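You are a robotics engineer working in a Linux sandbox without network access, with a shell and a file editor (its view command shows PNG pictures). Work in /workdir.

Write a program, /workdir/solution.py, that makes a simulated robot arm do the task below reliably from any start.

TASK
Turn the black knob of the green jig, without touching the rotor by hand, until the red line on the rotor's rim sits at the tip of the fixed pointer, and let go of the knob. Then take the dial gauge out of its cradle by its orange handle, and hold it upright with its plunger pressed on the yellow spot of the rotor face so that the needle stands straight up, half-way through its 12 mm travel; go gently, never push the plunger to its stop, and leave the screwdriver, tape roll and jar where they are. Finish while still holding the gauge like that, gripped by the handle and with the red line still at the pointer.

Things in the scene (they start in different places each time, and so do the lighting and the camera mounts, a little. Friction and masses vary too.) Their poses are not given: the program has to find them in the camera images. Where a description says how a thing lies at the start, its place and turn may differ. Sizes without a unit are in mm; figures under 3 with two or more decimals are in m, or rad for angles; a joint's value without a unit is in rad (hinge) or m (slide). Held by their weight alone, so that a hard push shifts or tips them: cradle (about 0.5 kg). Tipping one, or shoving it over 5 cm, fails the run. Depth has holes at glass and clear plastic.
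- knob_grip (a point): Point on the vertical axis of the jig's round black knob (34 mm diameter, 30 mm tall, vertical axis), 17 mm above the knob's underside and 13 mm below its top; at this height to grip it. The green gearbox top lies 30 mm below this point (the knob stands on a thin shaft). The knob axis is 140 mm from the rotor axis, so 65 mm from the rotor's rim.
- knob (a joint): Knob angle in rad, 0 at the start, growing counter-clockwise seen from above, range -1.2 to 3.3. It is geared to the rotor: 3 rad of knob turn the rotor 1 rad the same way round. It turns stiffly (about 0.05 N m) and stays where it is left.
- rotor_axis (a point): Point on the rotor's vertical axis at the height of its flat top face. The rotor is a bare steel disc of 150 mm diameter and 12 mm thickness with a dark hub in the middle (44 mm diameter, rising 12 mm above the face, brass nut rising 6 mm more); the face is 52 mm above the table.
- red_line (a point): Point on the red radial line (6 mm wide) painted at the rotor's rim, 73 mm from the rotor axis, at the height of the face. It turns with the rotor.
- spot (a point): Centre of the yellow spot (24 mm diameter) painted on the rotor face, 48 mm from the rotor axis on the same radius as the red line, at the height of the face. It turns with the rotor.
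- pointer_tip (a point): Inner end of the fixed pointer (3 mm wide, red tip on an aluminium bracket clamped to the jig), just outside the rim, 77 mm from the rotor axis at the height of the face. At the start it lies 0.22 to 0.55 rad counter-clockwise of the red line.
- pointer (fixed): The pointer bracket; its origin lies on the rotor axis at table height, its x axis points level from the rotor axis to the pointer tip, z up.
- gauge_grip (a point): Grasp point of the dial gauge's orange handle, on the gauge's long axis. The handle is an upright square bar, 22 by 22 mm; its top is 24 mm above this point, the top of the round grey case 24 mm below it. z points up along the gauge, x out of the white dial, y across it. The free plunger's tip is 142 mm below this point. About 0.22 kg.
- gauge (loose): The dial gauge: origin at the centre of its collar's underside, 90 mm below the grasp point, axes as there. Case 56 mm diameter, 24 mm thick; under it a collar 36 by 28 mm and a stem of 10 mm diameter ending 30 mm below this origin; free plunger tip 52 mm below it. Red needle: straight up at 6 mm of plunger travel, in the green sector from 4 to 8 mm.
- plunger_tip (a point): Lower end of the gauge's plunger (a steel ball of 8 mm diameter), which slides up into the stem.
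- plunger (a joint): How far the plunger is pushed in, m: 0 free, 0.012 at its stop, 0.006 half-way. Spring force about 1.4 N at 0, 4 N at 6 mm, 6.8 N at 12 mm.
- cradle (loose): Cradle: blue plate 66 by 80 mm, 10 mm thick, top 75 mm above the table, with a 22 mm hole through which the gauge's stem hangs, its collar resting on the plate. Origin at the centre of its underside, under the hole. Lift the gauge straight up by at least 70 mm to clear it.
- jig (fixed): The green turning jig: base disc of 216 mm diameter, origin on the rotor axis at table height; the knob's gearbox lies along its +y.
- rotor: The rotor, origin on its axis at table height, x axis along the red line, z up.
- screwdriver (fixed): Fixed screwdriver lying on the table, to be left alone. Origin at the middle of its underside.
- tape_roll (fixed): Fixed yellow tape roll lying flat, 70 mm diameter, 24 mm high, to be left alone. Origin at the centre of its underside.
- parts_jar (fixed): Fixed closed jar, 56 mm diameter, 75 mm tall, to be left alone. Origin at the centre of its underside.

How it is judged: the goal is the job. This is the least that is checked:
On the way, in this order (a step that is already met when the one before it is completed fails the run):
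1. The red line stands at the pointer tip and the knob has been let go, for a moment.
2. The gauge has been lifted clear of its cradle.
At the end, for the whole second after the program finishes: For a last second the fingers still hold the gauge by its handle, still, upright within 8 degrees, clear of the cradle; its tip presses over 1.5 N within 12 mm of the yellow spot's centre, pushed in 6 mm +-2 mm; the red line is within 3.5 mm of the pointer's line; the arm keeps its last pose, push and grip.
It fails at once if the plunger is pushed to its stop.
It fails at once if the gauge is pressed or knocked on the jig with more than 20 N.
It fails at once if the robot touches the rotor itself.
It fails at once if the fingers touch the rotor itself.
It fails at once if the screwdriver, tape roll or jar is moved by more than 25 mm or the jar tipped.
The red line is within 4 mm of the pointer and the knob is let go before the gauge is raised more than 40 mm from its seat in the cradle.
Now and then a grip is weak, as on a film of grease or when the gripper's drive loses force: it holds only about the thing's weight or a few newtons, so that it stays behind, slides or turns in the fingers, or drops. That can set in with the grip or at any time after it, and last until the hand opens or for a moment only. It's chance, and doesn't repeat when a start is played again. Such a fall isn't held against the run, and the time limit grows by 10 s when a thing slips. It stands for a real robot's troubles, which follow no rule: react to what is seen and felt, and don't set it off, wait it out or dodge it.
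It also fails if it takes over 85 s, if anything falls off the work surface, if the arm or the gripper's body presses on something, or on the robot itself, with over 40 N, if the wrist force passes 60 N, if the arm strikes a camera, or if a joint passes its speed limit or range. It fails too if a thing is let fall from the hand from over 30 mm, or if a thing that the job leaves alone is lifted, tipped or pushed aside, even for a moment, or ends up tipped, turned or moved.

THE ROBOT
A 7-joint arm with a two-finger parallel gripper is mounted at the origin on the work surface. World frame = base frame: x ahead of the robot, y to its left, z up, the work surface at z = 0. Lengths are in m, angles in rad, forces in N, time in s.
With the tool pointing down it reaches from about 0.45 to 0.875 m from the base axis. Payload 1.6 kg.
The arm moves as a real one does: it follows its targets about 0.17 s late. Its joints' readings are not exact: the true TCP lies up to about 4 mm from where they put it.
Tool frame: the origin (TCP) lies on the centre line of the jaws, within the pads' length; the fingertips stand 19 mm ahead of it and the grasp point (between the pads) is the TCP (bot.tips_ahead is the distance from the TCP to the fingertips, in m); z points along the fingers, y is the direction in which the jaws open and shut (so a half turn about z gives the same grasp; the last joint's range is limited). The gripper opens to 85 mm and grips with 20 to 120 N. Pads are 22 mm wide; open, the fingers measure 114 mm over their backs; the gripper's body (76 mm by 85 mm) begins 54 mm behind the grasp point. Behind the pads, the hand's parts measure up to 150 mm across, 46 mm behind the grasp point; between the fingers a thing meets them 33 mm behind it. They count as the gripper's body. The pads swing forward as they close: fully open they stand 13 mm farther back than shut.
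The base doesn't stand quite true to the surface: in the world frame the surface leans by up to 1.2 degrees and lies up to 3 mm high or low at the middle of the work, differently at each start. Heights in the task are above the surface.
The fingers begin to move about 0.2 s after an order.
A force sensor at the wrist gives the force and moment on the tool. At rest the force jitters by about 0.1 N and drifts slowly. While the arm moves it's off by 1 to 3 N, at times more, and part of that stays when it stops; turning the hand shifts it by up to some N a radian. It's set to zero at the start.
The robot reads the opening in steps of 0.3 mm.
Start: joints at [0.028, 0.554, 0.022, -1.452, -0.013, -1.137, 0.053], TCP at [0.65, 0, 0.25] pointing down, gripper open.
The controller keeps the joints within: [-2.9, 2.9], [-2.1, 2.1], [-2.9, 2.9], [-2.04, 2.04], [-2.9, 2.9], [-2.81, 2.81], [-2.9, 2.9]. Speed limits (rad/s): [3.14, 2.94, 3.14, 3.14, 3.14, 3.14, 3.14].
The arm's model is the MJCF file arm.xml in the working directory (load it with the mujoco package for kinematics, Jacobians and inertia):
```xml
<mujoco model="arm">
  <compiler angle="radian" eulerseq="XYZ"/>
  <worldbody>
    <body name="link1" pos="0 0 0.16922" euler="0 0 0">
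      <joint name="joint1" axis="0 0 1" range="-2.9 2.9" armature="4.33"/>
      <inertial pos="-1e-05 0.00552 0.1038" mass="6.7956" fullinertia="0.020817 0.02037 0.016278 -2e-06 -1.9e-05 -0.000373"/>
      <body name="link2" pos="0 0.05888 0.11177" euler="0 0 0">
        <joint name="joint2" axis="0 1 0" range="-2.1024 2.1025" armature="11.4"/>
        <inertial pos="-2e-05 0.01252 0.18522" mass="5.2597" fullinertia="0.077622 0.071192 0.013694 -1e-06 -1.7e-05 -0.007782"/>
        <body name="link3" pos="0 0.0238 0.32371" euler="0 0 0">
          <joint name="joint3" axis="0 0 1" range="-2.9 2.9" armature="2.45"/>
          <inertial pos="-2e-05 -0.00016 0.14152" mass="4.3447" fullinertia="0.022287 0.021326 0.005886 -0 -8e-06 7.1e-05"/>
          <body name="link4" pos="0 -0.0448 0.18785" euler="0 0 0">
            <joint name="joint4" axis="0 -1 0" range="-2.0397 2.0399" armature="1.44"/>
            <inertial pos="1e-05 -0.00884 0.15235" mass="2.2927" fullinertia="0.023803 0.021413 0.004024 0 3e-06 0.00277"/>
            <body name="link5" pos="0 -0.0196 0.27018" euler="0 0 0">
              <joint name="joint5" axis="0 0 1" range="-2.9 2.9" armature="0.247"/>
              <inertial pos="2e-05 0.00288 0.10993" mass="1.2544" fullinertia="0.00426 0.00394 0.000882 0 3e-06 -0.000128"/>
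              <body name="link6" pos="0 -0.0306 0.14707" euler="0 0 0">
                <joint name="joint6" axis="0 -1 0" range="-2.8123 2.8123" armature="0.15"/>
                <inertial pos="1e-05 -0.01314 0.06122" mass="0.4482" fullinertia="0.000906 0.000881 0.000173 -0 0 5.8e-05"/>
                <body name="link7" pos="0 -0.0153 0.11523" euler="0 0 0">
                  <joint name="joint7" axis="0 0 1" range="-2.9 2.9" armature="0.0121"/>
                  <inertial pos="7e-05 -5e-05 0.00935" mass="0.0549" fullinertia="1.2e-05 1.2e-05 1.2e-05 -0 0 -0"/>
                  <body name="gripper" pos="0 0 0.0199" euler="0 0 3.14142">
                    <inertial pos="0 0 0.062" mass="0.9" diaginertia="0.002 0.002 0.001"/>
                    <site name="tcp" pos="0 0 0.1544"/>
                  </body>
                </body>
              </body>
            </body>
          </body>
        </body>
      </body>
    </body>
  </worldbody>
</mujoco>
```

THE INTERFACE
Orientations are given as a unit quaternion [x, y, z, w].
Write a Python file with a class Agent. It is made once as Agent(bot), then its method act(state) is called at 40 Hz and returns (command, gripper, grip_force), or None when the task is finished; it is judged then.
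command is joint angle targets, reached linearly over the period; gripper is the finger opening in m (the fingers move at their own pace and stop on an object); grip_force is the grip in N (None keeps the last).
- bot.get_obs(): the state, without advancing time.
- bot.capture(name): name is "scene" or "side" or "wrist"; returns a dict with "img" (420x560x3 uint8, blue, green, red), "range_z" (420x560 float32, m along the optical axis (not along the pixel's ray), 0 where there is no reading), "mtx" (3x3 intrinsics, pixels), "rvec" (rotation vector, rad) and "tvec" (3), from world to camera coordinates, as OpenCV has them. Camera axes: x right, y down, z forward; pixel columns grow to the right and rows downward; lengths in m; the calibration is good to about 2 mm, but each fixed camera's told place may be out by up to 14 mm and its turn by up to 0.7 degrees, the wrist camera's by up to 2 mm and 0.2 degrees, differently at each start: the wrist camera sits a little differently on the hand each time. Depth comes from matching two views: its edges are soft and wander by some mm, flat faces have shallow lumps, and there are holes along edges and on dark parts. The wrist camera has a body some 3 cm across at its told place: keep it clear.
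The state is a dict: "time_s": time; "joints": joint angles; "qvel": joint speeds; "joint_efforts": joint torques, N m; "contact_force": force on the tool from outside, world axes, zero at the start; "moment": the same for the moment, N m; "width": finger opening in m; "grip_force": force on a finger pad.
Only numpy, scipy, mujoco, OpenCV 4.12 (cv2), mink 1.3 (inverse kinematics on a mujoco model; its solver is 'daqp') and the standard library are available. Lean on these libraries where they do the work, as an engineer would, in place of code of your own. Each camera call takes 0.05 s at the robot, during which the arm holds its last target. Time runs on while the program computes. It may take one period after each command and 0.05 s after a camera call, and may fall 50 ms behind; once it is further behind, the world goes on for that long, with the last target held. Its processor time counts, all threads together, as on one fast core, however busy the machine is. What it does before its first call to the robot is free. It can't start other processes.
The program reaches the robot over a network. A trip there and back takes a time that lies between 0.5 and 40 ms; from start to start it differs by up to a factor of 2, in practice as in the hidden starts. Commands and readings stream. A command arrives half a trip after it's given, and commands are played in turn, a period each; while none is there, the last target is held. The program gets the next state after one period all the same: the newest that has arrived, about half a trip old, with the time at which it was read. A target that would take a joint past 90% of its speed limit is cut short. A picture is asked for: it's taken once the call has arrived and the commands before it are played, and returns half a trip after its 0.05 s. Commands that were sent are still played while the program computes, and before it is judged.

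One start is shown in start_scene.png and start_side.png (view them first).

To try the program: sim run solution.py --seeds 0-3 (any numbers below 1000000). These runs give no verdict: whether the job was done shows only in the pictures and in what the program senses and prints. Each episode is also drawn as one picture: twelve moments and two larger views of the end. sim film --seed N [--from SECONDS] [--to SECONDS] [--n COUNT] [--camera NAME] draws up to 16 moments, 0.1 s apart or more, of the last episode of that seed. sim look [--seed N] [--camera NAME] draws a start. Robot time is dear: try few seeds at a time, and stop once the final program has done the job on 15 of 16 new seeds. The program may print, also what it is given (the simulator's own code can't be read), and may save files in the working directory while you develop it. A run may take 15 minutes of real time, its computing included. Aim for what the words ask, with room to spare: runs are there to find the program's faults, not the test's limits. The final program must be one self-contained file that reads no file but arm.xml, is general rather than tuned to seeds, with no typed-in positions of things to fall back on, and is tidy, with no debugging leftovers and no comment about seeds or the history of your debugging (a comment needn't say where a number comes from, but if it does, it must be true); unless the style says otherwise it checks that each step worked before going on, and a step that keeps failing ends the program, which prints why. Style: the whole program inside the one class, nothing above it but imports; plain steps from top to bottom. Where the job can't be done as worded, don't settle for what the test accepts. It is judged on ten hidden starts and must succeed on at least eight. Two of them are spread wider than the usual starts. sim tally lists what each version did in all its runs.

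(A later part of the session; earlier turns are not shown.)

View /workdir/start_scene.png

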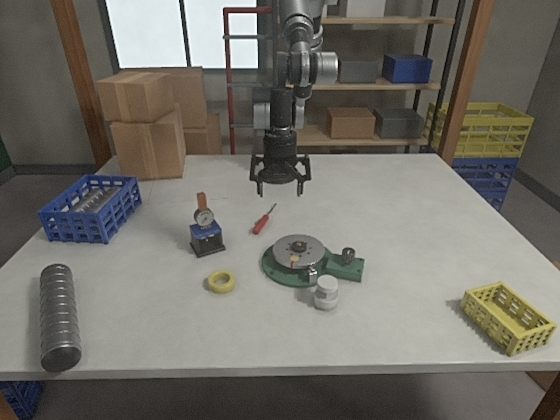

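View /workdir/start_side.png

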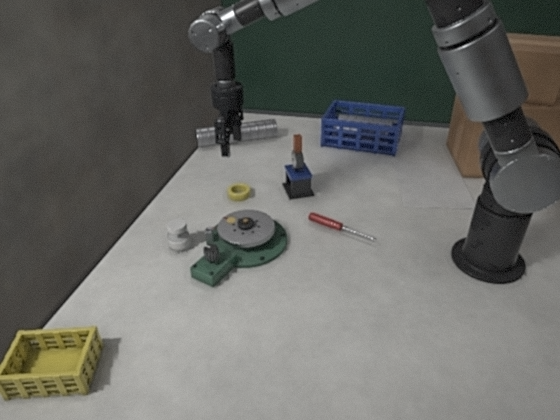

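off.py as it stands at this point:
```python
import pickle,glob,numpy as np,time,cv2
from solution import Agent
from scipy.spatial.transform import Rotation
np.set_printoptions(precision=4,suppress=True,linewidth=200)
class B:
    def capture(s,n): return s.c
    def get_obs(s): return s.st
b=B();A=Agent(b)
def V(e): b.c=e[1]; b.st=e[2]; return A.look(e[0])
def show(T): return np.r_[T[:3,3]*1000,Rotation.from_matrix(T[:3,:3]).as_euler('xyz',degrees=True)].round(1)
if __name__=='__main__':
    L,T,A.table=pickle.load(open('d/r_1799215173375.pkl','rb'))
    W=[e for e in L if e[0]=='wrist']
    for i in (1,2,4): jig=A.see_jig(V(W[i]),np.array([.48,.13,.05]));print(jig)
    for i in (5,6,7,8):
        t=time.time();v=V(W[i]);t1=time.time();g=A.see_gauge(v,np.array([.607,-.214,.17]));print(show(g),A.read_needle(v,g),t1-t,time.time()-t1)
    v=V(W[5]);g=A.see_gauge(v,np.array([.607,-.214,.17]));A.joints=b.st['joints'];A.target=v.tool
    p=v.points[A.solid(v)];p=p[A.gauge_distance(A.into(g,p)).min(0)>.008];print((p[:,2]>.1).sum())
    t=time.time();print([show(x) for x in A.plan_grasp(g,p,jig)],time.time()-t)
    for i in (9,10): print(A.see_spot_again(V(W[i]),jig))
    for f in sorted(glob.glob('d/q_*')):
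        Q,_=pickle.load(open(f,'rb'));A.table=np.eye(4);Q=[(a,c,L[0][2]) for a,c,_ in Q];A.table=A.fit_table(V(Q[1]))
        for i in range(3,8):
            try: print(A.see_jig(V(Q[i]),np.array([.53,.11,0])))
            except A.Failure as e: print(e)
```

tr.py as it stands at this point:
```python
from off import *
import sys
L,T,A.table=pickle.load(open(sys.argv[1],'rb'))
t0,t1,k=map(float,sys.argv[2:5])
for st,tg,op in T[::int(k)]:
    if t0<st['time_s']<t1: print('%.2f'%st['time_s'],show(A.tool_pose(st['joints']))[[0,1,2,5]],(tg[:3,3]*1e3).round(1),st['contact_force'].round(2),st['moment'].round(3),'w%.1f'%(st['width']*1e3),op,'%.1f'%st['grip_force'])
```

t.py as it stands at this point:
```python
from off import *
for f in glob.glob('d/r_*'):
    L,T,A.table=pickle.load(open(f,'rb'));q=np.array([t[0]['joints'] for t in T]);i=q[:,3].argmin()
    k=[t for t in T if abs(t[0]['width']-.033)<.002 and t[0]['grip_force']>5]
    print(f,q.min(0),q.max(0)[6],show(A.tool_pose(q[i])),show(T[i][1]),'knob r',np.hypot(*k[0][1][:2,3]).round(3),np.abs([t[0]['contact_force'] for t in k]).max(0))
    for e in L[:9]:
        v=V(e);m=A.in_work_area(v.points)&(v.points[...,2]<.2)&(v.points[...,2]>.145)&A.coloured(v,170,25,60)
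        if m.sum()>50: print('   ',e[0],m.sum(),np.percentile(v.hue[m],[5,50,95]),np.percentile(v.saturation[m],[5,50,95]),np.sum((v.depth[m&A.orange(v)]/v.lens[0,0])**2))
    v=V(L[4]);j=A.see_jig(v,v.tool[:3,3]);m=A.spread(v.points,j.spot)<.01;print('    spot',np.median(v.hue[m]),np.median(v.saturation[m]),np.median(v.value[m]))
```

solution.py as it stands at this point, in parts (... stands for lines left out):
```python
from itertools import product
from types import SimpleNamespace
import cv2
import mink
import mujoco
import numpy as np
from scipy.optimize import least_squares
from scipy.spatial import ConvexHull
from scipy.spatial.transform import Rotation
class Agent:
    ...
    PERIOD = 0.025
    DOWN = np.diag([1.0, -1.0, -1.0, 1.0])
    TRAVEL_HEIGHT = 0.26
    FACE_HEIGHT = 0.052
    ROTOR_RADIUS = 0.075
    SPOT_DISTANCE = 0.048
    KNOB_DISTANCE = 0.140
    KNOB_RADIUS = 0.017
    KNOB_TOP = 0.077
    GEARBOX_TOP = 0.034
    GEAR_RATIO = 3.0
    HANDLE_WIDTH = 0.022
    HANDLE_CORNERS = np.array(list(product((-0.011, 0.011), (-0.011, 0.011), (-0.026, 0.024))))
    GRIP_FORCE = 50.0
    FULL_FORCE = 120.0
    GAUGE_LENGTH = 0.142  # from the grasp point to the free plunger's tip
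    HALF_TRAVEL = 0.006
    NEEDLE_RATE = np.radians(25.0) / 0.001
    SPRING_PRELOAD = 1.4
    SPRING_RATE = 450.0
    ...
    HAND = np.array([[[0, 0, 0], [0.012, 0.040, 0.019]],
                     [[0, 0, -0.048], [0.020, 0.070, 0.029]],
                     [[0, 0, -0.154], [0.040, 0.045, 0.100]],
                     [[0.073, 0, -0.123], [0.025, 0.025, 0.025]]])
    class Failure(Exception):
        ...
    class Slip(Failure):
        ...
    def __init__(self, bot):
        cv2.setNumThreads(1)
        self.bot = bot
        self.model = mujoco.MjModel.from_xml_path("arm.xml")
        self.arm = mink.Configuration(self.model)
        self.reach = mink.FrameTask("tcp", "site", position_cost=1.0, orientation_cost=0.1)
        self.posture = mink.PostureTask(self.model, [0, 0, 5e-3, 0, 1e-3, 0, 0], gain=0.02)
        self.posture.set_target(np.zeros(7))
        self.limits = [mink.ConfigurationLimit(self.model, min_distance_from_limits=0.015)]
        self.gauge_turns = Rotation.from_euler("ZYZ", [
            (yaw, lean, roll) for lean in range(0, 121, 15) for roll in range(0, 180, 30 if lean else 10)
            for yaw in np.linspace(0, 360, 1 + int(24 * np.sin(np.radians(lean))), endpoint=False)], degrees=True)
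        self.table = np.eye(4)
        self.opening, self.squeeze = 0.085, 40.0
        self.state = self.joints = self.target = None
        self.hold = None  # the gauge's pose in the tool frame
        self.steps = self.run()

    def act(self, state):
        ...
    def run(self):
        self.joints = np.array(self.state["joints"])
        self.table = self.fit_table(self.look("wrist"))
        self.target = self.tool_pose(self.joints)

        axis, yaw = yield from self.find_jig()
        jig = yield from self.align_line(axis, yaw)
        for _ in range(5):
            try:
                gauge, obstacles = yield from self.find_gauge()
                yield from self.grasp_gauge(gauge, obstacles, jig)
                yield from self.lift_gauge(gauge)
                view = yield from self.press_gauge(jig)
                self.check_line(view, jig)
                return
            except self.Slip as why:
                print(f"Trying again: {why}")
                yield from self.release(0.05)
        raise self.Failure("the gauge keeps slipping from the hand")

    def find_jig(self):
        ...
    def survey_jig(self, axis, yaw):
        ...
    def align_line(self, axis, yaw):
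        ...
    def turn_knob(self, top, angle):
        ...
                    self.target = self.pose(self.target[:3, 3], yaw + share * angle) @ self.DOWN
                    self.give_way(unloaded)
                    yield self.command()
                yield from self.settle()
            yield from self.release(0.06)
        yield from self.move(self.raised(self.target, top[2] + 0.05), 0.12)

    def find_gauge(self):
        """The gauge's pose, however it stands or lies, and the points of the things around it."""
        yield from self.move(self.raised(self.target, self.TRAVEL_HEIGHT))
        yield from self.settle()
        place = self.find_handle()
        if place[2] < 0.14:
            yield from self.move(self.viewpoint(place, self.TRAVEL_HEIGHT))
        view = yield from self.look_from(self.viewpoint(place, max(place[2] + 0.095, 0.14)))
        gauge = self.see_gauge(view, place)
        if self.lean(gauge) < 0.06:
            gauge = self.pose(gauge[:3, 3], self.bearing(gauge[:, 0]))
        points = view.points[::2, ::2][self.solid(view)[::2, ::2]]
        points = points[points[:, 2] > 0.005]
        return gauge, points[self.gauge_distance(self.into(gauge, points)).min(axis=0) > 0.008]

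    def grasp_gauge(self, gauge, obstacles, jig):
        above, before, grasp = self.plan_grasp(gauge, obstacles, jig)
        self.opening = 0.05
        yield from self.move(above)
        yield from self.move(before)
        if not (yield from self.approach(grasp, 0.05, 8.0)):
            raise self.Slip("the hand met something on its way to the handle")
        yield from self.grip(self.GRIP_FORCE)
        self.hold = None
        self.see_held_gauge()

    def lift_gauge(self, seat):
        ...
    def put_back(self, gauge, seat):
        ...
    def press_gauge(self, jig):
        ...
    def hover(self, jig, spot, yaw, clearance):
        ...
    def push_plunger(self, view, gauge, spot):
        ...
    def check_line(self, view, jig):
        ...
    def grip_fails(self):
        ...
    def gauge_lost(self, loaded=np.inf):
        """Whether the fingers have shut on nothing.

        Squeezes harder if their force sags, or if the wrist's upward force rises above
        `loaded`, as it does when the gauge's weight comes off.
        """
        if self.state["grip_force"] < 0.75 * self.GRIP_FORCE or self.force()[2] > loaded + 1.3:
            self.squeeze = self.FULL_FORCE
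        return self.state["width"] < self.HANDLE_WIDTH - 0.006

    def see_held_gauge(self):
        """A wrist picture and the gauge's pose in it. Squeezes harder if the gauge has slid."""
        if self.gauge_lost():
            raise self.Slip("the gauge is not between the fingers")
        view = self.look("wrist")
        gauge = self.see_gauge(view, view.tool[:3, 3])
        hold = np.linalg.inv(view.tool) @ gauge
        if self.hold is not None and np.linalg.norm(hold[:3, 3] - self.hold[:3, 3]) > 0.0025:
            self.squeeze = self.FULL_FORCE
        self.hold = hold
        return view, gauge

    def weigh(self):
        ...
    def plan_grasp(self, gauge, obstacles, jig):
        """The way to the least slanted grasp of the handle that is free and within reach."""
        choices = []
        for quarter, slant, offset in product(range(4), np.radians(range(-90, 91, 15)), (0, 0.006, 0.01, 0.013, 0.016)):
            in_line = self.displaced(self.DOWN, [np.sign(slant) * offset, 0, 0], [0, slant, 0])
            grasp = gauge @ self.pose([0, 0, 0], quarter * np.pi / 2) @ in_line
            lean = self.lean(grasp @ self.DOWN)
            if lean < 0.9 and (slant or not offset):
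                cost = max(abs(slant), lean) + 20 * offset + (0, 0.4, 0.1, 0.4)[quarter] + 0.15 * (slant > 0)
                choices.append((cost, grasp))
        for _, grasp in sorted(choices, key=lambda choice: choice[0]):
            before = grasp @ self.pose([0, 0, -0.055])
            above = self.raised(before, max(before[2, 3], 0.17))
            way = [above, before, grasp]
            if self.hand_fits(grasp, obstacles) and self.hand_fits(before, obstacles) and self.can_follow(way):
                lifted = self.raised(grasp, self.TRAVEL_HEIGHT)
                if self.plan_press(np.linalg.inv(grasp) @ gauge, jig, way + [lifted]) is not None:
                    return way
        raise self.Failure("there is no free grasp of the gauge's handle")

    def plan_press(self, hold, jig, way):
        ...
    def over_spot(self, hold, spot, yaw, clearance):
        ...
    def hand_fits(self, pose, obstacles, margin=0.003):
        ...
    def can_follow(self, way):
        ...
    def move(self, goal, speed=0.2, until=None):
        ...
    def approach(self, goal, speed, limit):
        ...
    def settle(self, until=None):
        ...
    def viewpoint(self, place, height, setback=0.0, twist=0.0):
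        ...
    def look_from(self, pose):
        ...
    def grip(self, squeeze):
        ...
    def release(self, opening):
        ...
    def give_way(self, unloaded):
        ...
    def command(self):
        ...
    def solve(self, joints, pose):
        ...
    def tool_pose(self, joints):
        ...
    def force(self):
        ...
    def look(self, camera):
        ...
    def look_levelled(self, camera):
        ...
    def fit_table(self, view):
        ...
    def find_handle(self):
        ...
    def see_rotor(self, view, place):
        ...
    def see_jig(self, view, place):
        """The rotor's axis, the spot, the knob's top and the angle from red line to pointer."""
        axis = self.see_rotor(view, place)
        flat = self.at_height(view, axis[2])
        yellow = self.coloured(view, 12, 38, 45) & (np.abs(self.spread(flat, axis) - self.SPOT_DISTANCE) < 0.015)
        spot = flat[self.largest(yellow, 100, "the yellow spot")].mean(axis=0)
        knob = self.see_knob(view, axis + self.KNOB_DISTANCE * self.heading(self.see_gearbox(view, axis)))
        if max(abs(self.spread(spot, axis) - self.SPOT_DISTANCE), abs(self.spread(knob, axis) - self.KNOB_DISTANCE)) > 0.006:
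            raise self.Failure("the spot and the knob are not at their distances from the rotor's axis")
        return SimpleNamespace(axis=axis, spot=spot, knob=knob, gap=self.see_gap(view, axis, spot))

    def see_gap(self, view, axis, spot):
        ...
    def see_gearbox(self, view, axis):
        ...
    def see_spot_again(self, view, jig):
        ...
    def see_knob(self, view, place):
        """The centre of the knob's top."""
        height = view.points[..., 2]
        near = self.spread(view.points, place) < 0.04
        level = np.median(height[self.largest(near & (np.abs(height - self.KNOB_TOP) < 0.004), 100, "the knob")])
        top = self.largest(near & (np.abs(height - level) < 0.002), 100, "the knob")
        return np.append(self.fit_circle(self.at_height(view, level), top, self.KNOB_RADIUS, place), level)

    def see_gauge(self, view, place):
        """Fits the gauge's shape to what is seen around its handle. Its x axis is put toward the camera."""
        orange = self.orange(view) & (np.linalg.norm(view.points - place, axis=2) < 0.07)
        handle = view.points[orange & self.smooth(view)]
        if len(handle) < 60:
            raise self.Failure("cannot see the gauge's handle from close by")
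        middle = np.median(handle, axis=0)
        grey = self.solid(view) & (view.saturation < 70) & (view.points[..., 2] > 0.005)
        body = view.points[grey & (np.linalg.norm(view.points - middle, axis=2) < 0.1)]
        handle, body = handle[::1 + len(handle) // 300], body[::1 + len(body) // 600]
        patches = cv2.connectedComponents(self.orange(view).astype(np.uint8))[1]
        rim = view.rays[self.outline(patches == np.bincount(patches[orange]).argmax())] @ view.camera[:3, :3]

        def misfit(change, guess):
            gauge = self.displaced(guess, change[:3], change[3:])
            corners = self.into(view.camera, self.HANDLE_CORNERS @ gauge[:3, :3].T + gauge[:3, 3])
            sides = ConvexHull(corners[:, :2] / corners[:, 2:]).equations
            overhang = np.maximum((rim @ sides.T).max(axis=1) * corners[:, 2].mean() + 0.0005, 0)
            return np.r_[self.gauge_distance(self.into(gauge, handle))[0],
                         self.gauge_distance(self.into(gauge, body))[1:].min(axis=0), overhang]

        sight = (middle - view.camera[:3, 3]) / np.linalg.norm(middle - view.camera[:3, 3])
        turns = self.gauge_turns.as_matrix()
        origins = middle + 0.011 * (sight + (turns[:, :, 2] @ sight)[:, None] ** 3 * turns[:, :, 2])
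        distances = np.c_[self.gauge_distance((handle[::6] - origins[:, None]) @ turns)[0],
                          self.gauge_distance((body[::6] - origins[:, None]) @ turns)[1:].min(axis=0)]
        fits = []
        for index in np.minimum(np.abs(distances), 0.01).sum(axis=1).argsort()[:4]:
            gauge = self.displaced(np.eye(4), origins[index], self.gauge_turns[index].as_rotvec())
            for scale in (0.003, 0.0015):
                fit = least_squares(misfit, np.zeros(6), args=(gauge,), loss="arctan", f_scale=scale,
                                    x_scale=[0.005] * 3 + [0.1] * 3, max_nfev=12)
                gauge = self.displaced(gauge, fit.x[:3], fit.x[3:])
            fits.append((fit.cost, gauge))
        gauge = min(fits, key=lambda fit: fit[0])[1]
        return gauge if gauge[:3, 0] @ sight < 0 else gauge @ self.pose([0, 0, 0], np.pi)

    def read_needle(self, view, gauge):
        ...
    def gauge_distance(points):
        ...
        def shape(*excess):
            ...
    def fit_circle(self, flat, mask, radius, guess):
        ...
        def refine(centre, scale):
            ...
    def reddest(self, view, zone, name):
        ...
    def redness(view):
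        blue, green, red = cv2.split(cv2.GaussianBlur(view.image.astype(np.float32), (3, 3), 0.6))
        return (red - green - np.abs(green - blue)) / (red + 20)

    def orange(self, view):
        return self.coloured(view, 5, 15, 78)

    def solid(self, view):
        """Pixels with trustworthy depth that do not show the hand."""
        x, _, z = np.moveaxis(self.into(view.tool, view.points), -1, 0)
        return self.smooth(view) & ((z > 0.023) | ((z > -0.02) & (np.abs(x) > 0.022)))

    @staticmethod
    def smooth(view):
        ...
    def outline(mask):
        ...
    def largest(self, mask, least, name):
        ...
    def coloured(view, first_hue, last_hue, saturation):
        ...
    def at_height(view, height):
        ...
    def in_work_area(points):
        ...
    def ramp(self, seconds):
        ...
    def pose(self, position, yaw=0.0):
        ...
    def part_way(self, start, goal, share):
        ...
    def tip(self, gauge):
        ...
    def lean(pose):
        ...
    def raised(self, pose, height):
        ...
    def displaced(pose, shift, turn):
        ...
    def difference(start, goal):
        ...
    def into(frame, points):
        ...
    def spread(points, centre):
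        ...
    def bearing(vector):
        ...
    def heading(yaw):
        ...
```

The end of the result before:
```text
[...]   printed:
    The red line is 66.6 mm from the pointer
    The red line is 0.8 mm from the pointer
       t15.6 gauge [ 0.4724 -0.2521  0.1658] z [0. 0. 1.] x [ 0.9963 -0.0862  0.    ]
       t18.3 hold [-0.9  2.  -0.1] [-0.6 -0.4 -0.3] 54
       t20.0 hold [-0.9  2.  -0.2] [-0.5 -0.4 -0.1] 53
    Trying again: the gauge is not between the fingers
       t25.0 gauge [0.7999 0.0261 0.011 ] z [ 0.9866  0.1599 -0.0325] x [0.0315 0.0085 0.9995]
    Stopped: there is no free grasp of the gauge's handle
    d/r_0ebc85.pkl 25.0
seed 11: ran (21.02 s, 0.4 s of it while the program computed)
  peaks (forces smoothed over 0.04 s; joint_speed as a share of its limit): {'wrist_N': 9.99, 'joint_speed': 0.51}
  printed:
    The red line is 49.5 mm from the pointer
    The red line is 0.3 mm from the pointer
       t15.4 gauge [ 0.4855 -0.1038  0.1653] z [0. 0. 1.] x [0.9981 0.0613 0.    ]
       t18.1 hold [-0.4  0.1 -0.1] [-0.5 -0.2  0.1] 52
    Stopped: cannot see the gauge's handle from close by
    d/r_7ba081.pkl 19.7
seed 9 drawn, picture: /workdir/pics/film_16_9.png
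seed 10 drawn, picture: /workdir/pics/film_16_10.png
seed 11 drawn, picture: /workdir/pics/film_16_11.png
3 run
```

```bash
cd /workdir; python -c "
from off import *
L,T,A.table=pickle.load(open('d/r_329fb3.pkl','rb'))
n=lambda L,t:min([e for e in L if e[0]=='wrist'],key=lambda e:abs(e[2]['time_s']-t))[1]['img']
L2=pickle.load(open('d/r_0ebc85.pkl','rb'))[0]
z=[n(L,t) for t in (26.6,43.4,51,56.2,59.8)]+[n(L2,25)]
cv2.imwrite('d/m.png',np.vstack([np.hstack(z[:3]),np.hstack(z[3:])]))"; python tr.py d/r_329fb3.pkl 31 33 6;echo; python tr.py d/r_329fb3.pkl 42.6 47 5
```

View /workdir/d/m.png

```text
31.07 [694.2 153.9  25.3 130.2] [694.4 153.8  25. ] [-2.33  2.15 -1.59] [ 0.362  0.263 -0.045] w50.1 0.05 0.0
31.23 [694.4 153.9  25.4 130.2] [694.4 153.8  25. ] [-2.49  1.99 -1.72] [ 0.376  0.246 -0.044] w50.1 0.0 0.0
31.38 [694.5 153.7  25.4 130.2] [694.4 153.8  25. ] [-2.6   1.94 -1.62] [ 0.371  0.244 -0.038] w50.1 0.0 0.0
31.52 [694.5 153.5  25.2 130.2] [694.4 153.8  25. ] [-2.77  2.09 -1.51] [ 0.368  0.243 -0.045] w36.6 0.0 0.0
31.68 [694.6 153.5  25.2 130.2] [694.4 153.8  25. ] [-3.07  1.78 -0.15] [ 0.189  0.117 -0.074] w20.9 0.0 51.4
31.82 [694.6 153.5  25.3 130.2] [694.4 153.8  25. ] [-3.21  1.4   0.28] [ 0.129  0.087 -0.108] w20.9 0.0 51.4
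32.22 [694.6 153.7  25.  130.2] [694.4 153.8  25. ] [-2.56  1.31 -1.5 ] [ 0.26   0.214 -0.102] w21.7 0.0 7.3
32.37 [694.6 153.7  25.  130.2] [694.4 153.8  25. ] [-2.71  1.27 -1.6 ] [ 0.257  0.237 -0.112] w21.7 0.0 7.3
32.77 [694.6 153.8  25.  130.2] [694.4 153.8  25. ] [-2.76  1.15 -1.59] [ 0.249  0.216 -0.133] w21.7 0.05 7.3
32.92 [694.6 153.8  25.  130.2] [694.4 153.8  25. ] [-2.46  1.94 -2.09] [ 0.369  0.254 -0.047] w24.3 0.05 0.0

42.63 [693.6 152.8  28.3 129.2] [693.6 152.7  27.9] [-2.47  1.77 -1.65] [ 0.389  0.255 -0.036] w50.1 0.05 0.0
42.76 [693.7 152.7  28.4 129.2] [693.6 152.7  27.9] [-2.42  1.58 -1.69] [ 0.379  0.247 -0.056] w50.1 0.0 0.0
42.88 [693.7 152.5  28.3 129.2] [693.6 152.7  27.9] [-2.37  1.55 -1.71] [ 0.375  0.256 -0.042] w50.1 0.0 0.0
43.01 [693.7 152.4  28.1 129.2] [693.6 152.7  27.9] [-2.32  1.65 -1.84] [ 0.379  0.271 -0.044] w32.9 0.0 0.0
43.13 [693.9 152.3  28.2 129.2] [693.6 152.7  27.9] [-2.22  1.53 -0.23] [ 0.143  0.097 -0.032] w20.6 0.0 51.2
43.26 [693.9 152.3  28.2 129.2] [693.6 152.7  27.9] [-2.27  2.06  0.25] [ 0.179  0.128 -0.053] w20.6 0.0 51.3
43.67 [693.9 152.3  28.2 129.2] [693.6 152.7  27.9] [-1.3   1.34  1.59] [-0.073 -0.108 -0.011] w20.6 0.0 51.3
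43.79 [693.9 152.3  28.2 129.2] [693.6 152.7  28.3] [-1.48  1.24  1.66] [-0.102 -0.154  0.011] w20.6 0.0 51.3
43.92 [693.9 152.4  28.2 129.2] [693.6 152.7  30. ] [-0.96  1.29  1.55] [-0.098 -0.194  0.019] w20.6 0.0 51.3
44.04 [693.7 152.7  28.3 129.4] [693.6 152.7  33.5] [-1.56  1.49 -2.77] [ 0.411  0.281 -0.047] w20.6 0.0 51.0
44.17 [693.  153.2  29.9 129.4] [693.6 152.7  39.3] [-2.5   1.55 -5.48] [ 0.8    0.625 -0.056] w20.6 0.0 50.9
44.29 [693.3 153.1  35.2 129.3] [693.6 152.7  47.4] [-2.62  2.2  -5.65] [ 0.773  0.589 -0.057] w20.6 0.0 50.9
44.42 [693.6 152.5  43.2 129.2] [693.6 152.7  58. ] [-2.46  1.35 -4.68] [ 0.798  0.593 -0.054] w20.6 0.0 50.9
44.54 [693.8 151.7  53.2 129.2] [693.6 152.7  70.9] [-2.35  1.06 -4.68] [ 0.76   0.609 -0.065] w20.6 0.0 50.9
44.67 [693.8 151.8  65.2 129.2] [693.6 152.7  85.7] [-2.08  1.32 -4.91] [ 0.791  0.601 -0.059] w20.6 0.0 50.9
44.79 [693.7 152.3  79.2 129.2] [693.6 152.7 102.3] [-2.23  1.77 -5.05] [ 0.785  0.581 -0.046] w20.6 0.0 50.9
44.92 [693.3 152.3  94.7 129.3] [693.6 152.7 120. ] [-1.99  1.77 -4.29] [ 0.781  0.609 -0.048] w20.6 0.0 50.9
45.04 [693.  152.2 111.6 129.3] [693.6 152.7 138.4] [-2.05  0.98 -5.31] [ 0.777  0.606 -0.075] w20.6 0.0 50.9
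45.17 [693.4 152.5 130.  129.3] [693.6 152.7 156.9] [-1.73  0.42 -4.84] [ 0.797  0.593 -0.058] w20.6 0.0 50.9
45.29 [693.5 152.6 148.5 129.2] [693.6 152.7 175.1] [-1.78  1.16 -4.7 ] [ 0.791  0.6   -0.041] w20.6 0.0 50.9
45.42 [693.6 152.6 166.9 129.2] [693.6 152.7 192.4] [-2.31  2.02 -4.53] [ 0.764  0.592 -0.044] w20.6 0.0 50.9
45.54 [693.7 152.5 184.8 129.2] [693.6 152.7 208.3] [-1.62  1.62 -6.87] [ 1.212  0.941 -0.042] w20.6 0.0 49.6
45.67 [693.6 152.6 201.  129.2] [693.6 152.7 222.4] [-2.73  1.83 -4.23] [ 0.776  0.598 -0.065] w20.6 0.0 49.2
45.79 [693.7 152.6 215.8 129.2] [693.6 152.7 234.4] [-2.2   1.41 -4.49] [ 0.757  0.585 -0.056] w20.6 0.0 49.2
45.92 [693.6 152.6 228.7 129.2] [693.6 152.7 244. ] [-2.41  1.81 -4.69] [ 0.764  0.587 -0.05 ] w20.6 0.0 49.2
46.04 [693.6 152.6 239.3 129.2] [693.6 152.7 251.2] [-2.08  1.39 -4.32] [ 0.763  0.576 -0.059] w20.6 0.0 49.2
46.17 [693.6 152.6 247.6 129.2] [693.6 152.7 256. ] [-2.9   1.58 -4.26] [ 0.745  0.583 -0.066] w20.6 0.0 49.2
46.29 [693.7 152.5 253.8 129.2] [693.6 152.7 257.9] [-3.04  2.24 -1.64] [ 0.354  0.245 -0.063] w26.3 0.0 0.0
46.42 [693.9 152.6 257.6 129.2] [693.6 152.7 257.9] [-2.87  1.71 -2.06] [ 0.385  0.242 -0.048] w10.9 0.05 0.0
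46.54 [693.7 152.5 258.  129.2] [693.6 152.7 257.9] [-2.45  1.51 -1.93] [ 0.373  0.261 -0.046] w0.0 0.05 0.0
46.67 [693.6 152.5 257.9 129.2] [693.6 152.7 257.9] [-2.66  1.67 -2.07] [ 0.367  0.256 -0.036] w9.7 0.05 0.0
46.79 [693.6 152.5 257.9 129.2] [693.6 152.7 257.9] [-2.46  1.63 -1.94] [ 0.387  0.261 -0.059] w28.3 0.05 0.0
46.92 [693.6 152.5 257.9 129.2] [693.6 152.7 257.9] [-2.57  1.59 -1.89] [ 0.366  0.259 -0.05 ] w46.9 0.05 0.0
```

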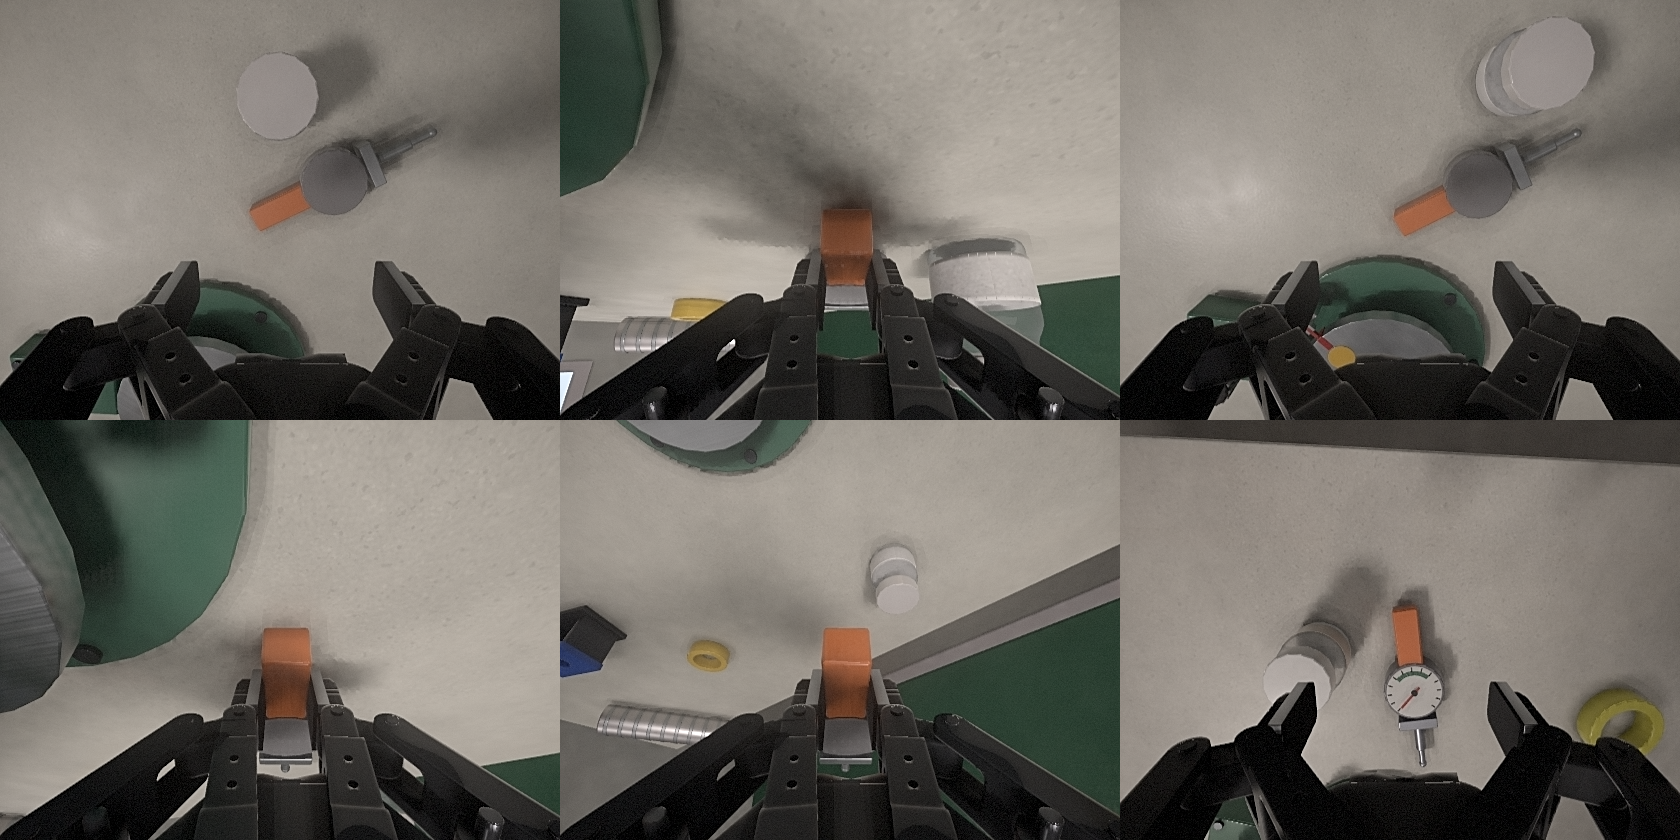

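```bash
cd /workdir; cp solution.py v4.py; cat > ed.py <<'E'
s=open('v4.py').read()
def between(a,b,new):
    global s
    i=s.index(a);j=s.index(b,i);s=s[:i]+new+s[j:]
def rep(a,b):
    global s
    assert s.count(a)==1,a
    s=s.replace(a,b)
between("    def see_gauge","        middle = np.median(handle",'''    def see_gauge(self, view, place, expected=None):
        """Fits the gauge's shape to what is seen around its handle. Its x axis is put toward the camera.

        The fit starts from every way the gauge can lie or, given the pose expected in
        the hand, from the ways it can slide and swivel between the pads.
        """
        orange = self.orange(view) & (np.linalg.norm(view.points - place, axis=2) < 0.07)
        handle = view.points[orange & self.smooth(view)]
        if len(handle) < 60:
            raise self.Slip("the gauge's handle is not where it should be")
''')
between("        turns = self.gauge_turns.as_matrix()","            for scale in (0.003",'''        if expected is None:
            guesses, axes = self.lies.copy(), self.lies[:, :3, 2]
            guesses[:, :3, 3] = middle + 0.011 * (sight + (axes @ sight)[:, None] ** 3 * axes)
        else:
            guesses = np.array([self.displaced(expected, np.zeros(3), swivel * view.tool[:3, 1]) @ self.pose([0, 0, -slide])
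                                for swivel in np.linspace(-1, 1, 9) for slide in (0, 0.01, 0.02, 0.03)])
        origins, turns = guesses[:, None, :3, 3], guesses[:, :3, :3]
        distances = np.c_[self.gauge_distance((handle[::6] - origins) @ turns)[0],
                          self.gauge_distance((body[::6] - origins) @ turns)[1:].min(axis=0)]
        guesses = guesses[np.minimum(np.abs(distances), 0.01).sum(axis=1).argsort()]
        fits = []
        for gauge in guesses[:4] if expected is None else (guesses[0], expected):
''')
between("        self.gauge_turns =","        self.table = np.eye",'''        lies = [(yaw, lean, roll) for lean in range(0, 121, 15) for roll in range(0, 180, 30 if lean else 10)
                for yaw in np.linspace(0, 360, 1 + int(24 * np.sin(np.radians(lean))), endpoint=False)]
        self.lies = np.array([self.displaced(np.eye(4), np.zeros(3), turn)
                              for turn in Rotation.from_euler("ZYZ", lies, degrees=True).as_rotvec()])
''')
rep("        self.hold = None\n        self.see_held_gauge()","        self.hold = np.linalg.inv(grasp) @ gauge\n        self.see_held_gauge(play=0.008)")
rep("def see_held_gauge(self):","def see_held_gauge(self, play=0.0025):")
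rep("if the gauge has slid.","if it has slid beyond the play.")
rep("view.tool[:3, 3])\n        hold =","view.tool[:3, 3], view.tool @ self.hold)\n        hold =")
rep("if self.hold is not None and np.linalg.norm(hold[:3, 3] - self.hold[:3, 3]) > 0.0025:","if np.linalg.norm(hold[:3, 3] - self.hold[:3, 3]) > play:")
rep("knob=knob, gap=self.see_gap(view, axis, spot))","knob=knob, gap=self.see_gap(view, axis, spot),\n                               points=points[self.spread(points, axis) < 0.16])")
rep("        return SimpleNamespace(axis=axis","        points = self.standing_points(view)\n        return SimpleNamespace(axis=axis")
rep("the knob's top and the angle from red line to pointer.","the knob's top, the angle from line to pointer and the jig's points.")
rep('''        points = view.points[::2, ::2][self.solid(view)[::2, ::2]]
        points = points[points[:, 2] > 0.005]
''','''        points = np.vstack([self.standing_points(view), jig.points])
''')
rep("self.find_gauge()","self.find_gauge(jig)");rep("def find_gauge(self)","def find_gauge(self, jig)")
rep("    def solid(self",'''    def standing_points(self, view):
        """A thinned cloud of whatever stands on the table."""
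        return view.points[::2, ::2][(self.solid(view) & (view.points[..., 2] > 0.005))[::2, ::2]]

    def solid(self''')
rep("(0, 0.4, 0.1, 0.4)[quarter] + 0.15 * (slant > 0)","(0, 0.4, 0.1, 0.4)[quarter] + 0.4 * (slant < 0)")
open('solution.py','w').write(s)
t=open('tail.txt').read().replace("see_held_gauge(self):","see_held_gauge(self,**k):").replace("super().see_held_gauge()","super().see_held_gauge(**k)")
open('tail.txt','w').write(t)
E
python ed.py; cat > t.py <<'E'
from off import *
print((np.linalg.inv(A.displaced(A.DOWN,[0,0,0],[0,.8,0]))@[0,0,-.142,1]))
def ld(f):
    global L,jig
    L,T,A.table=pickle.load(open(f,'rb'));v=V(L[4]);jig=A.see_jig(v,v.tool[:3,3])
n=lambda t:min([e for e in L if e[0]=='wrist'],key=lambda e:abs(e[2]['time_s']-t))
def plan(t,pl):
    v=V(n(t));g=A.see_gauge(v,np.array(pl));A.joints=b.st['joints'];A.target=v.tool
    p=np.vstack([A.standing_points(v),jig.points]);p=p[A.gauge_distance(A.into(g,p)).min(0)>.008];t0=time.time()
    try: w=A.plan_grasp(g,p,jig);print(show(g),show(w[2]),time.time()-t0)
    except A.Failure as e: print(e)
    return g
ld('d/r_329fb3.pkl');plan(26.6,[.69,.15,.02]);g=plan(51,[.654,.2,.02])
v=V(n(56.2));h=np.linalg.inv(v.tool)@g;print(show(h))
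for t in (56.2,59.8):
    v=V(n(t));print(show(np.linalg.inv(v.tool)@A.see_gauge(v,v.tool[:3,3],v.tool@h)))
ld('d/r_cbadcf.pkl');plan(25.4,[.73,.16,.02])
ld('d/r_0ebc85.pkl')
cf=A.can_follow
def c(w):
    r=cf(w);print(len(w),show(w[2])[3:],r,A.arm.q.round(2));return r
A.can_follow=c
plan(25,[.8,.026,.02])
E
python t.py | head -60
```

```text
[0.1019 0.     0.0989 1.    ]
[ 694.8  153.2   12.  -177.5  -86.9  127.6] [694.4 153.8  25.  179.8 -48.1 -49.8] 0.04149985313415527
[654.  202.1  12.2 176.8 -87.  141.1] [ 653.3  202.6   28.2 -179.8  -33.   -42.2] 0.0431671142578125
[  8.4  -0.2  13.9 180.   60.  179.9]
[   7.9    0.2   14.  -178.5   59.5 -178.8]
[   7.9    0.2   14.1 -179.9   59.3 -179.8]
[ 732.4  162.1   16.1 -103.    -0.3  -70.6] [ 734.5  162.9   25.9 -179.7  -13.  -160.6] 0.22721195220947266
there is no free grasp of the gauge's handle
```

```bash
cd /workdir; cat >> t.py <<'E'
v=V(n(25));g=A.see_gauge(v,np.array([.8,.026,.02]));print(show(g))
p=A.standing_points(v);p=p[A.gauge_distance(A.into(g,p)).min(0)>.008];print(A.into(g,p[A.spread(p,g[:3,3])<.06])[::10])
hf=A.hand_fits
def h(pose,o):
    pts=A.into(pose,o);print(show(pose),[(round(pose[2,3]+pose[2,:3]@c-abs(pose[2,:3])@hh,4),int((abs(pts-c)<hh+.003).all(1).sum())) for c,hh in A.HAND]);return hf(pose,o)
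A.hand_fits=h;plan(25,[.8,.026,.02])
E
python t.py | sed 's/np.float64//g'| sed -n 8,70p
```

```text
there is no free grasp of the gauge's handle
[799.9  26.1  11.  174.1 -88.1  15.1]
[[ 0.0079 -0.0589  0.0068]
 [ 0.0019 -0.0557  0.0008]
 [ 0.0026 -0.0543 -0.0029]
 [ 0.0126 -0.0547 -0.0051]
 [ 0.0543 -0.0584 -0.0025]
 [ 0.0598 -0.0576 -0.005 ]
 [ 0.0608 -0.0581 -0.0091]
 [ 0.0585 -0.0582 -0.0149]]
[ 799.9   26.1   11.  -179.7  -46.9 -171. ] [((-0.0109), 0), ((0.0092), 28), ((0.0186), 0), ((0.113), 0)]
[ 800.1   26.1   17.  -179.7  -46.9 -171. ] [((-0.0049), 0), ((0.0152), 14), ((0.0246), 0), ((0.119), 0)]
[ 800.3   26.2   21.  -179.7  -46.9 -171. ] [((-0.0009), 0), ((0.0192), 13), ((0.0286), 0), ((0.123), 0)]
[ 799.9   26.1   11.  -179.8  -31.9 -170.9] [((-0.0116), 0), ((0.0164), 61), ((0.0356), 0), ((0.1195), 0)]
[ 800.4   26.2   24.  -179.7  -46.9 -171. ] [((0.0021), 0), ((0.0222), 11), ((0.0316), 0), ((0.126), 0)]
[ 800.5   26.2   27.  -179.7  -46.9 -171. ] [((0.0051), 0), ((0.0252), 20), ((0.0346), 0), ((0.129), 0)]
[ 800.1   26.1   17.  -179.8  -31.9 -170.9] [((-0.0056), 0), ((0.0224), 66), ((0.0416), 0), ((0.1255), 0)]
[ 800.3   26.2   21.  -179.8  -31.9 -170.9] [((-0.0016), 0), ((0.0264), 72), ((0.0456), 0), ((0.1295), 0)]
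[ 800.4   26.2   24.  -179.8  -31.9 -170.9] [((0.0014), 0), ((0.0294), 86), ((0.0486), 0), ((0.1325), 0)]
[ 799.9   26.1   11.  -179.8  -16.9 -170.8] [((-0.0108), 0), ((0.0232), 200), ((0.0509), 0), ((0.1186), 0)]
[799.9  26.1  11.  179.7  46.9   9. ] [((-0.0109), 0), ((0.0092), 28), ((0.0186), 0), ((0.0064), 0)]
[ 800.5   26.2   27.  -179.8  -31.9 -170.9] [((0.0044), 0), ((0.0324), 101), ((0.0516), 0), ((0.1355), 0)]
[ 800.1   26.1   17.  -179.8  -16.9 -170.8] [((-0.0048), 0), ((0.0292), 181), ((0.0569), 0), ((0.1246), 0)]
[800.1  26.1  17.  179.7  46.9   9. ] [((-0.0049), 0), ((0.0152), 14), ((0.0246), 0), ((0.0124), 0)]
[ 800.3   26.2   21.  -179.8  -16.9 -170.8] [((-0.0008), 0), ((0.0332), 182), ((0.0609), 0), ((0.1286), 0)]
[800.3  26.2  21.  179.7  46.9   9. ] [((-0.0009), 0), ((0.0192), 13), ((0.0286), 0), ((0.0164), 0)]
[799.9  26.1  11.  179.8  31.9   9.1] [((-0.0116), 0), ((0.0164), 61), ((0.0356), 0), ((0.0424), 0)]
[ 800.4   26.2   24.  -179.8  -16.9 -170.8] [((0.0022), 0), ((0.0362), 186), ((0.0639), 0), ((0.1316), 0)]
[ 799.9   26.1   11.  -179.8   -1.9 -170.8] [((-0.0085), 0), ((0.0291), 277), ((0.0635), 0), ((0.1104), 0)]
[800.4  26.2  24.  179.7  46.9   9. ] [((0.0021), 0), ((0.0222), 11), ((0.0316), 0), ((0.0194), 0)]
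[ 800.5   26.2   27.  -179.8  -16.9 -170.8] [((0.0052), 0), ((0.0392), 192), ((0.0669), 0), ((0.1346), 0)]
[800.5  26.2  27.  179.7  46.9   9. ] [((0.0051), 0), ((0.0252), 20), ((0.0346), 0), ((0.0224), 0)]
[800.1  26.1  17.  179.8  31.9   9.1] [((-0.0056), 0), ((0.0224), 66), ((0.0416), 0), ((0.0484), 0)]
[ 800.1   26.1   17.  -179.8   -1.9 -170.8] [((-0.0025), 0), ((0.0351), 249), ((0.0695), 0), ((0.1164), 0)]
[800.3  26.2  21.  179.8  31.9   9.1] [((-0.0016), 0), ((0.0264), 72), ((0.0456), 0), ((0.0524), 0)]
[ 800.3   26.2   21.  -179.8   -1.9 -170.8] [((0.0015), 0), ((0.0391), 246), ((0.0735), 0), ((0.1204), 0)]
[800.4  26.2  24.  179.8  31.9   9.1] [((0.0014), 0), ((0.0294), 86), ((0.0486), 0), ((0.0554), 0)]
[799.9  26.1  11.  179.8  16.9   9.2] [((-0.0108), 0), ((0.0232), 200), ((0.0509), 0), ((0.0763), 0)]
[ 800.4   26.2   24.  -179.8   -1.9 -170.8] [((0.0045), 0), ((0.0421), 246), ((0.0765), 0), ((0.1234), 0)]
[800.5  26.2  27.  179.8  31.9   9.1] [((0.0044), 0), ((0.0324), 101), ((0.0516), 0), ((0.0584), 0)]
[ 800.5   26.2   27.  -179.8   -1.9 -170.8] [((0.0075), 0), ((0.0451), 246), ((0.0795), 0), ((0.1264), 0)]
[800.1  26.1  17.  179.8  16.9   9.2] [((-0.0048), 0), ((0.0292), 181), ((0.0569), 0), ((0.0823), 0)]
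[800.3  26.2  21.  179.8  16.9   9.2] [((-0.0008), 0), ((0.0332), 182), ((0.0609), 0), ((0.0863), 0)]
[800.4  26.2  24.  179.8  16.9   9.2] [((0.0022), 0), ((0.0362), 186), ((0.0639), 0), ((0.0893), 0)]
[799.9  26.1  11.  179.8   1.9   9.2] [((-0.0085), 0), ((0.0291), 277), ((0.0635), 0), ((0.1057), 0)]
[800.5  26.2  27.  179.8  16.9   9.2] [((0.0052), 0), ((0.0392), 192), ((0.0669), 0), ((0.0923), 0)]
[800.1  26.1  17.  179.8   1.9   9.2] [((-0.0025), 0), ((0.0351), 249), ((0.0695), 0), ((0.1117), 0)]
[800.3  26.2  21.  179.8   1.9   9.2] [((0.0015), 0), ((0.0391), 246), ((0.0735), 0), ((0.1157), 0)]
[800.4  26.2  24.  179.8   1.9   9.2] [((0.0045), 0), ((0.0421), 246), ((0.0765), 0), ((0.1187), 0)]
[800.5  26.2  27.  179.8   1.9   9.2] [((0.0075), 0), ((0.0451), 246), ((0.0795), 0), ((0.1217), 0)]
there is no free grasp of the gauge's handle
```

```bash
cd /workdir; python - <<'E'
s=open('solution.py').read()
s=s.replace('''raise self.Slip("the gauge's handle is not where it should be")''','''raise self.Failure("cannot see the gauge's handle from close by")''')
s=s.replace('return self.state["width"] < self.HANDLE_WIDTH - 0.006','return abs(self.state["width"] - self.HANDLE_WIDTH) > 0.006').replace("Whether the fingers have shut on nothing.","Whether the fingers' opening shows that the handle is gone.")
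open('solution.py','w').write(s)
E
cat > drop.txt <<'E'
_B2=Agent
class Agent(_B2):
    dropped=0
    def press_gauge(self,jig):
        if not self.dropped:
            self.dropped=1
            yield from self.move(self.pose([0.03,0.1,-0.06])@self.target if 0 else self.pose([0.03,0.1,0])@self.target)
            yield from self.move(self.pose([0,0,-0.08])@self.target)
            self.opening=0.04
            for _ in range(14): yield self.command()
        return (yield from super().press_gauge(jig))
    def plan_grasp(self,g,o,j):
        print('   t%.1f gauge'%self.state['time_s'],g[:3,3],'z',g[:3,2],'x',g[:3,0]); return super().plan_grasp(g,o,j)
E
cat solution.py tail.txt drop.txt > devdrop.py; sim run devdrop.py --seeds 12-13
```

```text
seed 12: ran (43.03 s, 1.35 s of it while the program computed)
  peaks (forces smoothed over 0.04 s; joint_speed as a share of its limit): {'wrist_N': 13.81, 'joint_speed': 0.7}
  printed:
    The red line is 49.0 mm from the pointer
    The red line is 0.4 mm from the pointer
       t17.2 gauge [ 0.5085 -0.2668  0.1662] z [0. 0. 1.] x [0.9999 0.0168 0.    ]
       t20.1 hold [-0.3  0.6  0.1] [-0.  -0.3 -0.1] 51
       t21.6 hold [-0.3  0.5  0. ] [ 0.  -0.3  0. ] 51
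    Trying again: the gauge is not between the fingers
       t26.0 gauge [ 0.5683 -0.0316  0.0127] z [-0.7028  0.7092 -0.0555] x [-0.0393  0.0393  0.9985]
       t30.4 hold [ -7.7   0.6 -10.1] [ -0.2 -44.8  -0.7] 51
       t34.0 hold [ -7.7   0.5 -10.1] [  0.2 -44.8  -0.5] 51
       t36.5 hold [-8.   0.8 -9.9] [  0.2 -44.9  -0.8] 120
       t37.8 hold [ -8.1   0.8 -10. ] [  0.3 -45.   -0.4] 120
       t37.8 needle None force 0.00 geom -8.10
       t40.2 hold [ -8.    0.7 -10. ] [  0.3 -45.   -0.4] 120
       t41.2 hold [-8.   0.8 -9.9] [  0.2 -45.   -0.6] 120
       t41.5 hold [ -8.1   0.8 -10. ] [  0.1 -45.   -0.5] 120
    Plunger in 6.0 mm, 2.1 mm from the spot's centre, lean 0.1 deg
    Done; the red line is 0.6 mm from the pointer
    d/r_646594.pkl 41.5
seed 13: ran (42.41 s, 1.6 s of it while the program computed)
  peaks (forces smoothed over 0.04 s; joint_speed as a share of its limit): {'wrist_N': 10.52, 'joint_speed': 0.69}
  printed:
    The red line is 46.1 mm from the pointer
    The red line is 0.5 mm from the pointer
       t13.7 gauge [ 0.5935 -0.1583  0.165 ] z [0. 0. 1.] x [0.9587 0.2844 0.    ]
       t16.6 hold [-0.  -0.4 -0.2] [-0.1 -0.5  0. ] 51
       t18.3 hold [-0.  -0.4 -0.4] [-0.2 -0.4 -0. ] 50
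    Trying again: the gauge is not between the fingers
       t22.7 gauge [ 0.7882 -0.0173  0.0155] z [ 0.5321  0.8158 -0.2268] x [ 0.8388 -0.5443  0.0101]
       t28.0 hold [ -5.2  -0.5 -12.7] [-58.4 -58.1  76.1] 52
       t31.4 hold [ -5.4  -0.9 -12.7] [-58.  -58.3  76.7] 51
       t34.1 hold [ -5.1  -0.8 -12.8] [-57.8 -58.7  76.4] 122
       t35.3 hold [ -5.  -1. -13.] [-58.1 -58.5  76.5] 122
       t36.2 hold [ -5.2  -0.8 -13. ] [-58.  -58.5  76.2] 122
       t36.2 needle None force 0.00 geom -8.07
       t38.5 hold [ -5.1  -0.8 -12.9] [-57.9 -58.6  76.3] 122
       t39.6 hold [ -5.1  -0.9 -12.9] [-58.2 -58.5  76.5] 122
       t40.6 hold [ -5.1  -0.8 -12.9] [-58.  -58.6  76.4] 122
       t40.9 hold [ -5.1  -0.8 -12.9] [-58.  -58.6  76.5] 122
    Plunger in 5.7 mm, 0.4 mm from the spot's centre, lean 0.1 deg
    Done; the red line is 0.4 mm from the pointer
    d/r_960d35.pkl 40.9
seed 12 drawn, picture: /workdir/pics/film_18_12.png
seed 13 drawn, picture: /workdir/pics/film_18_13.png
2 run
```

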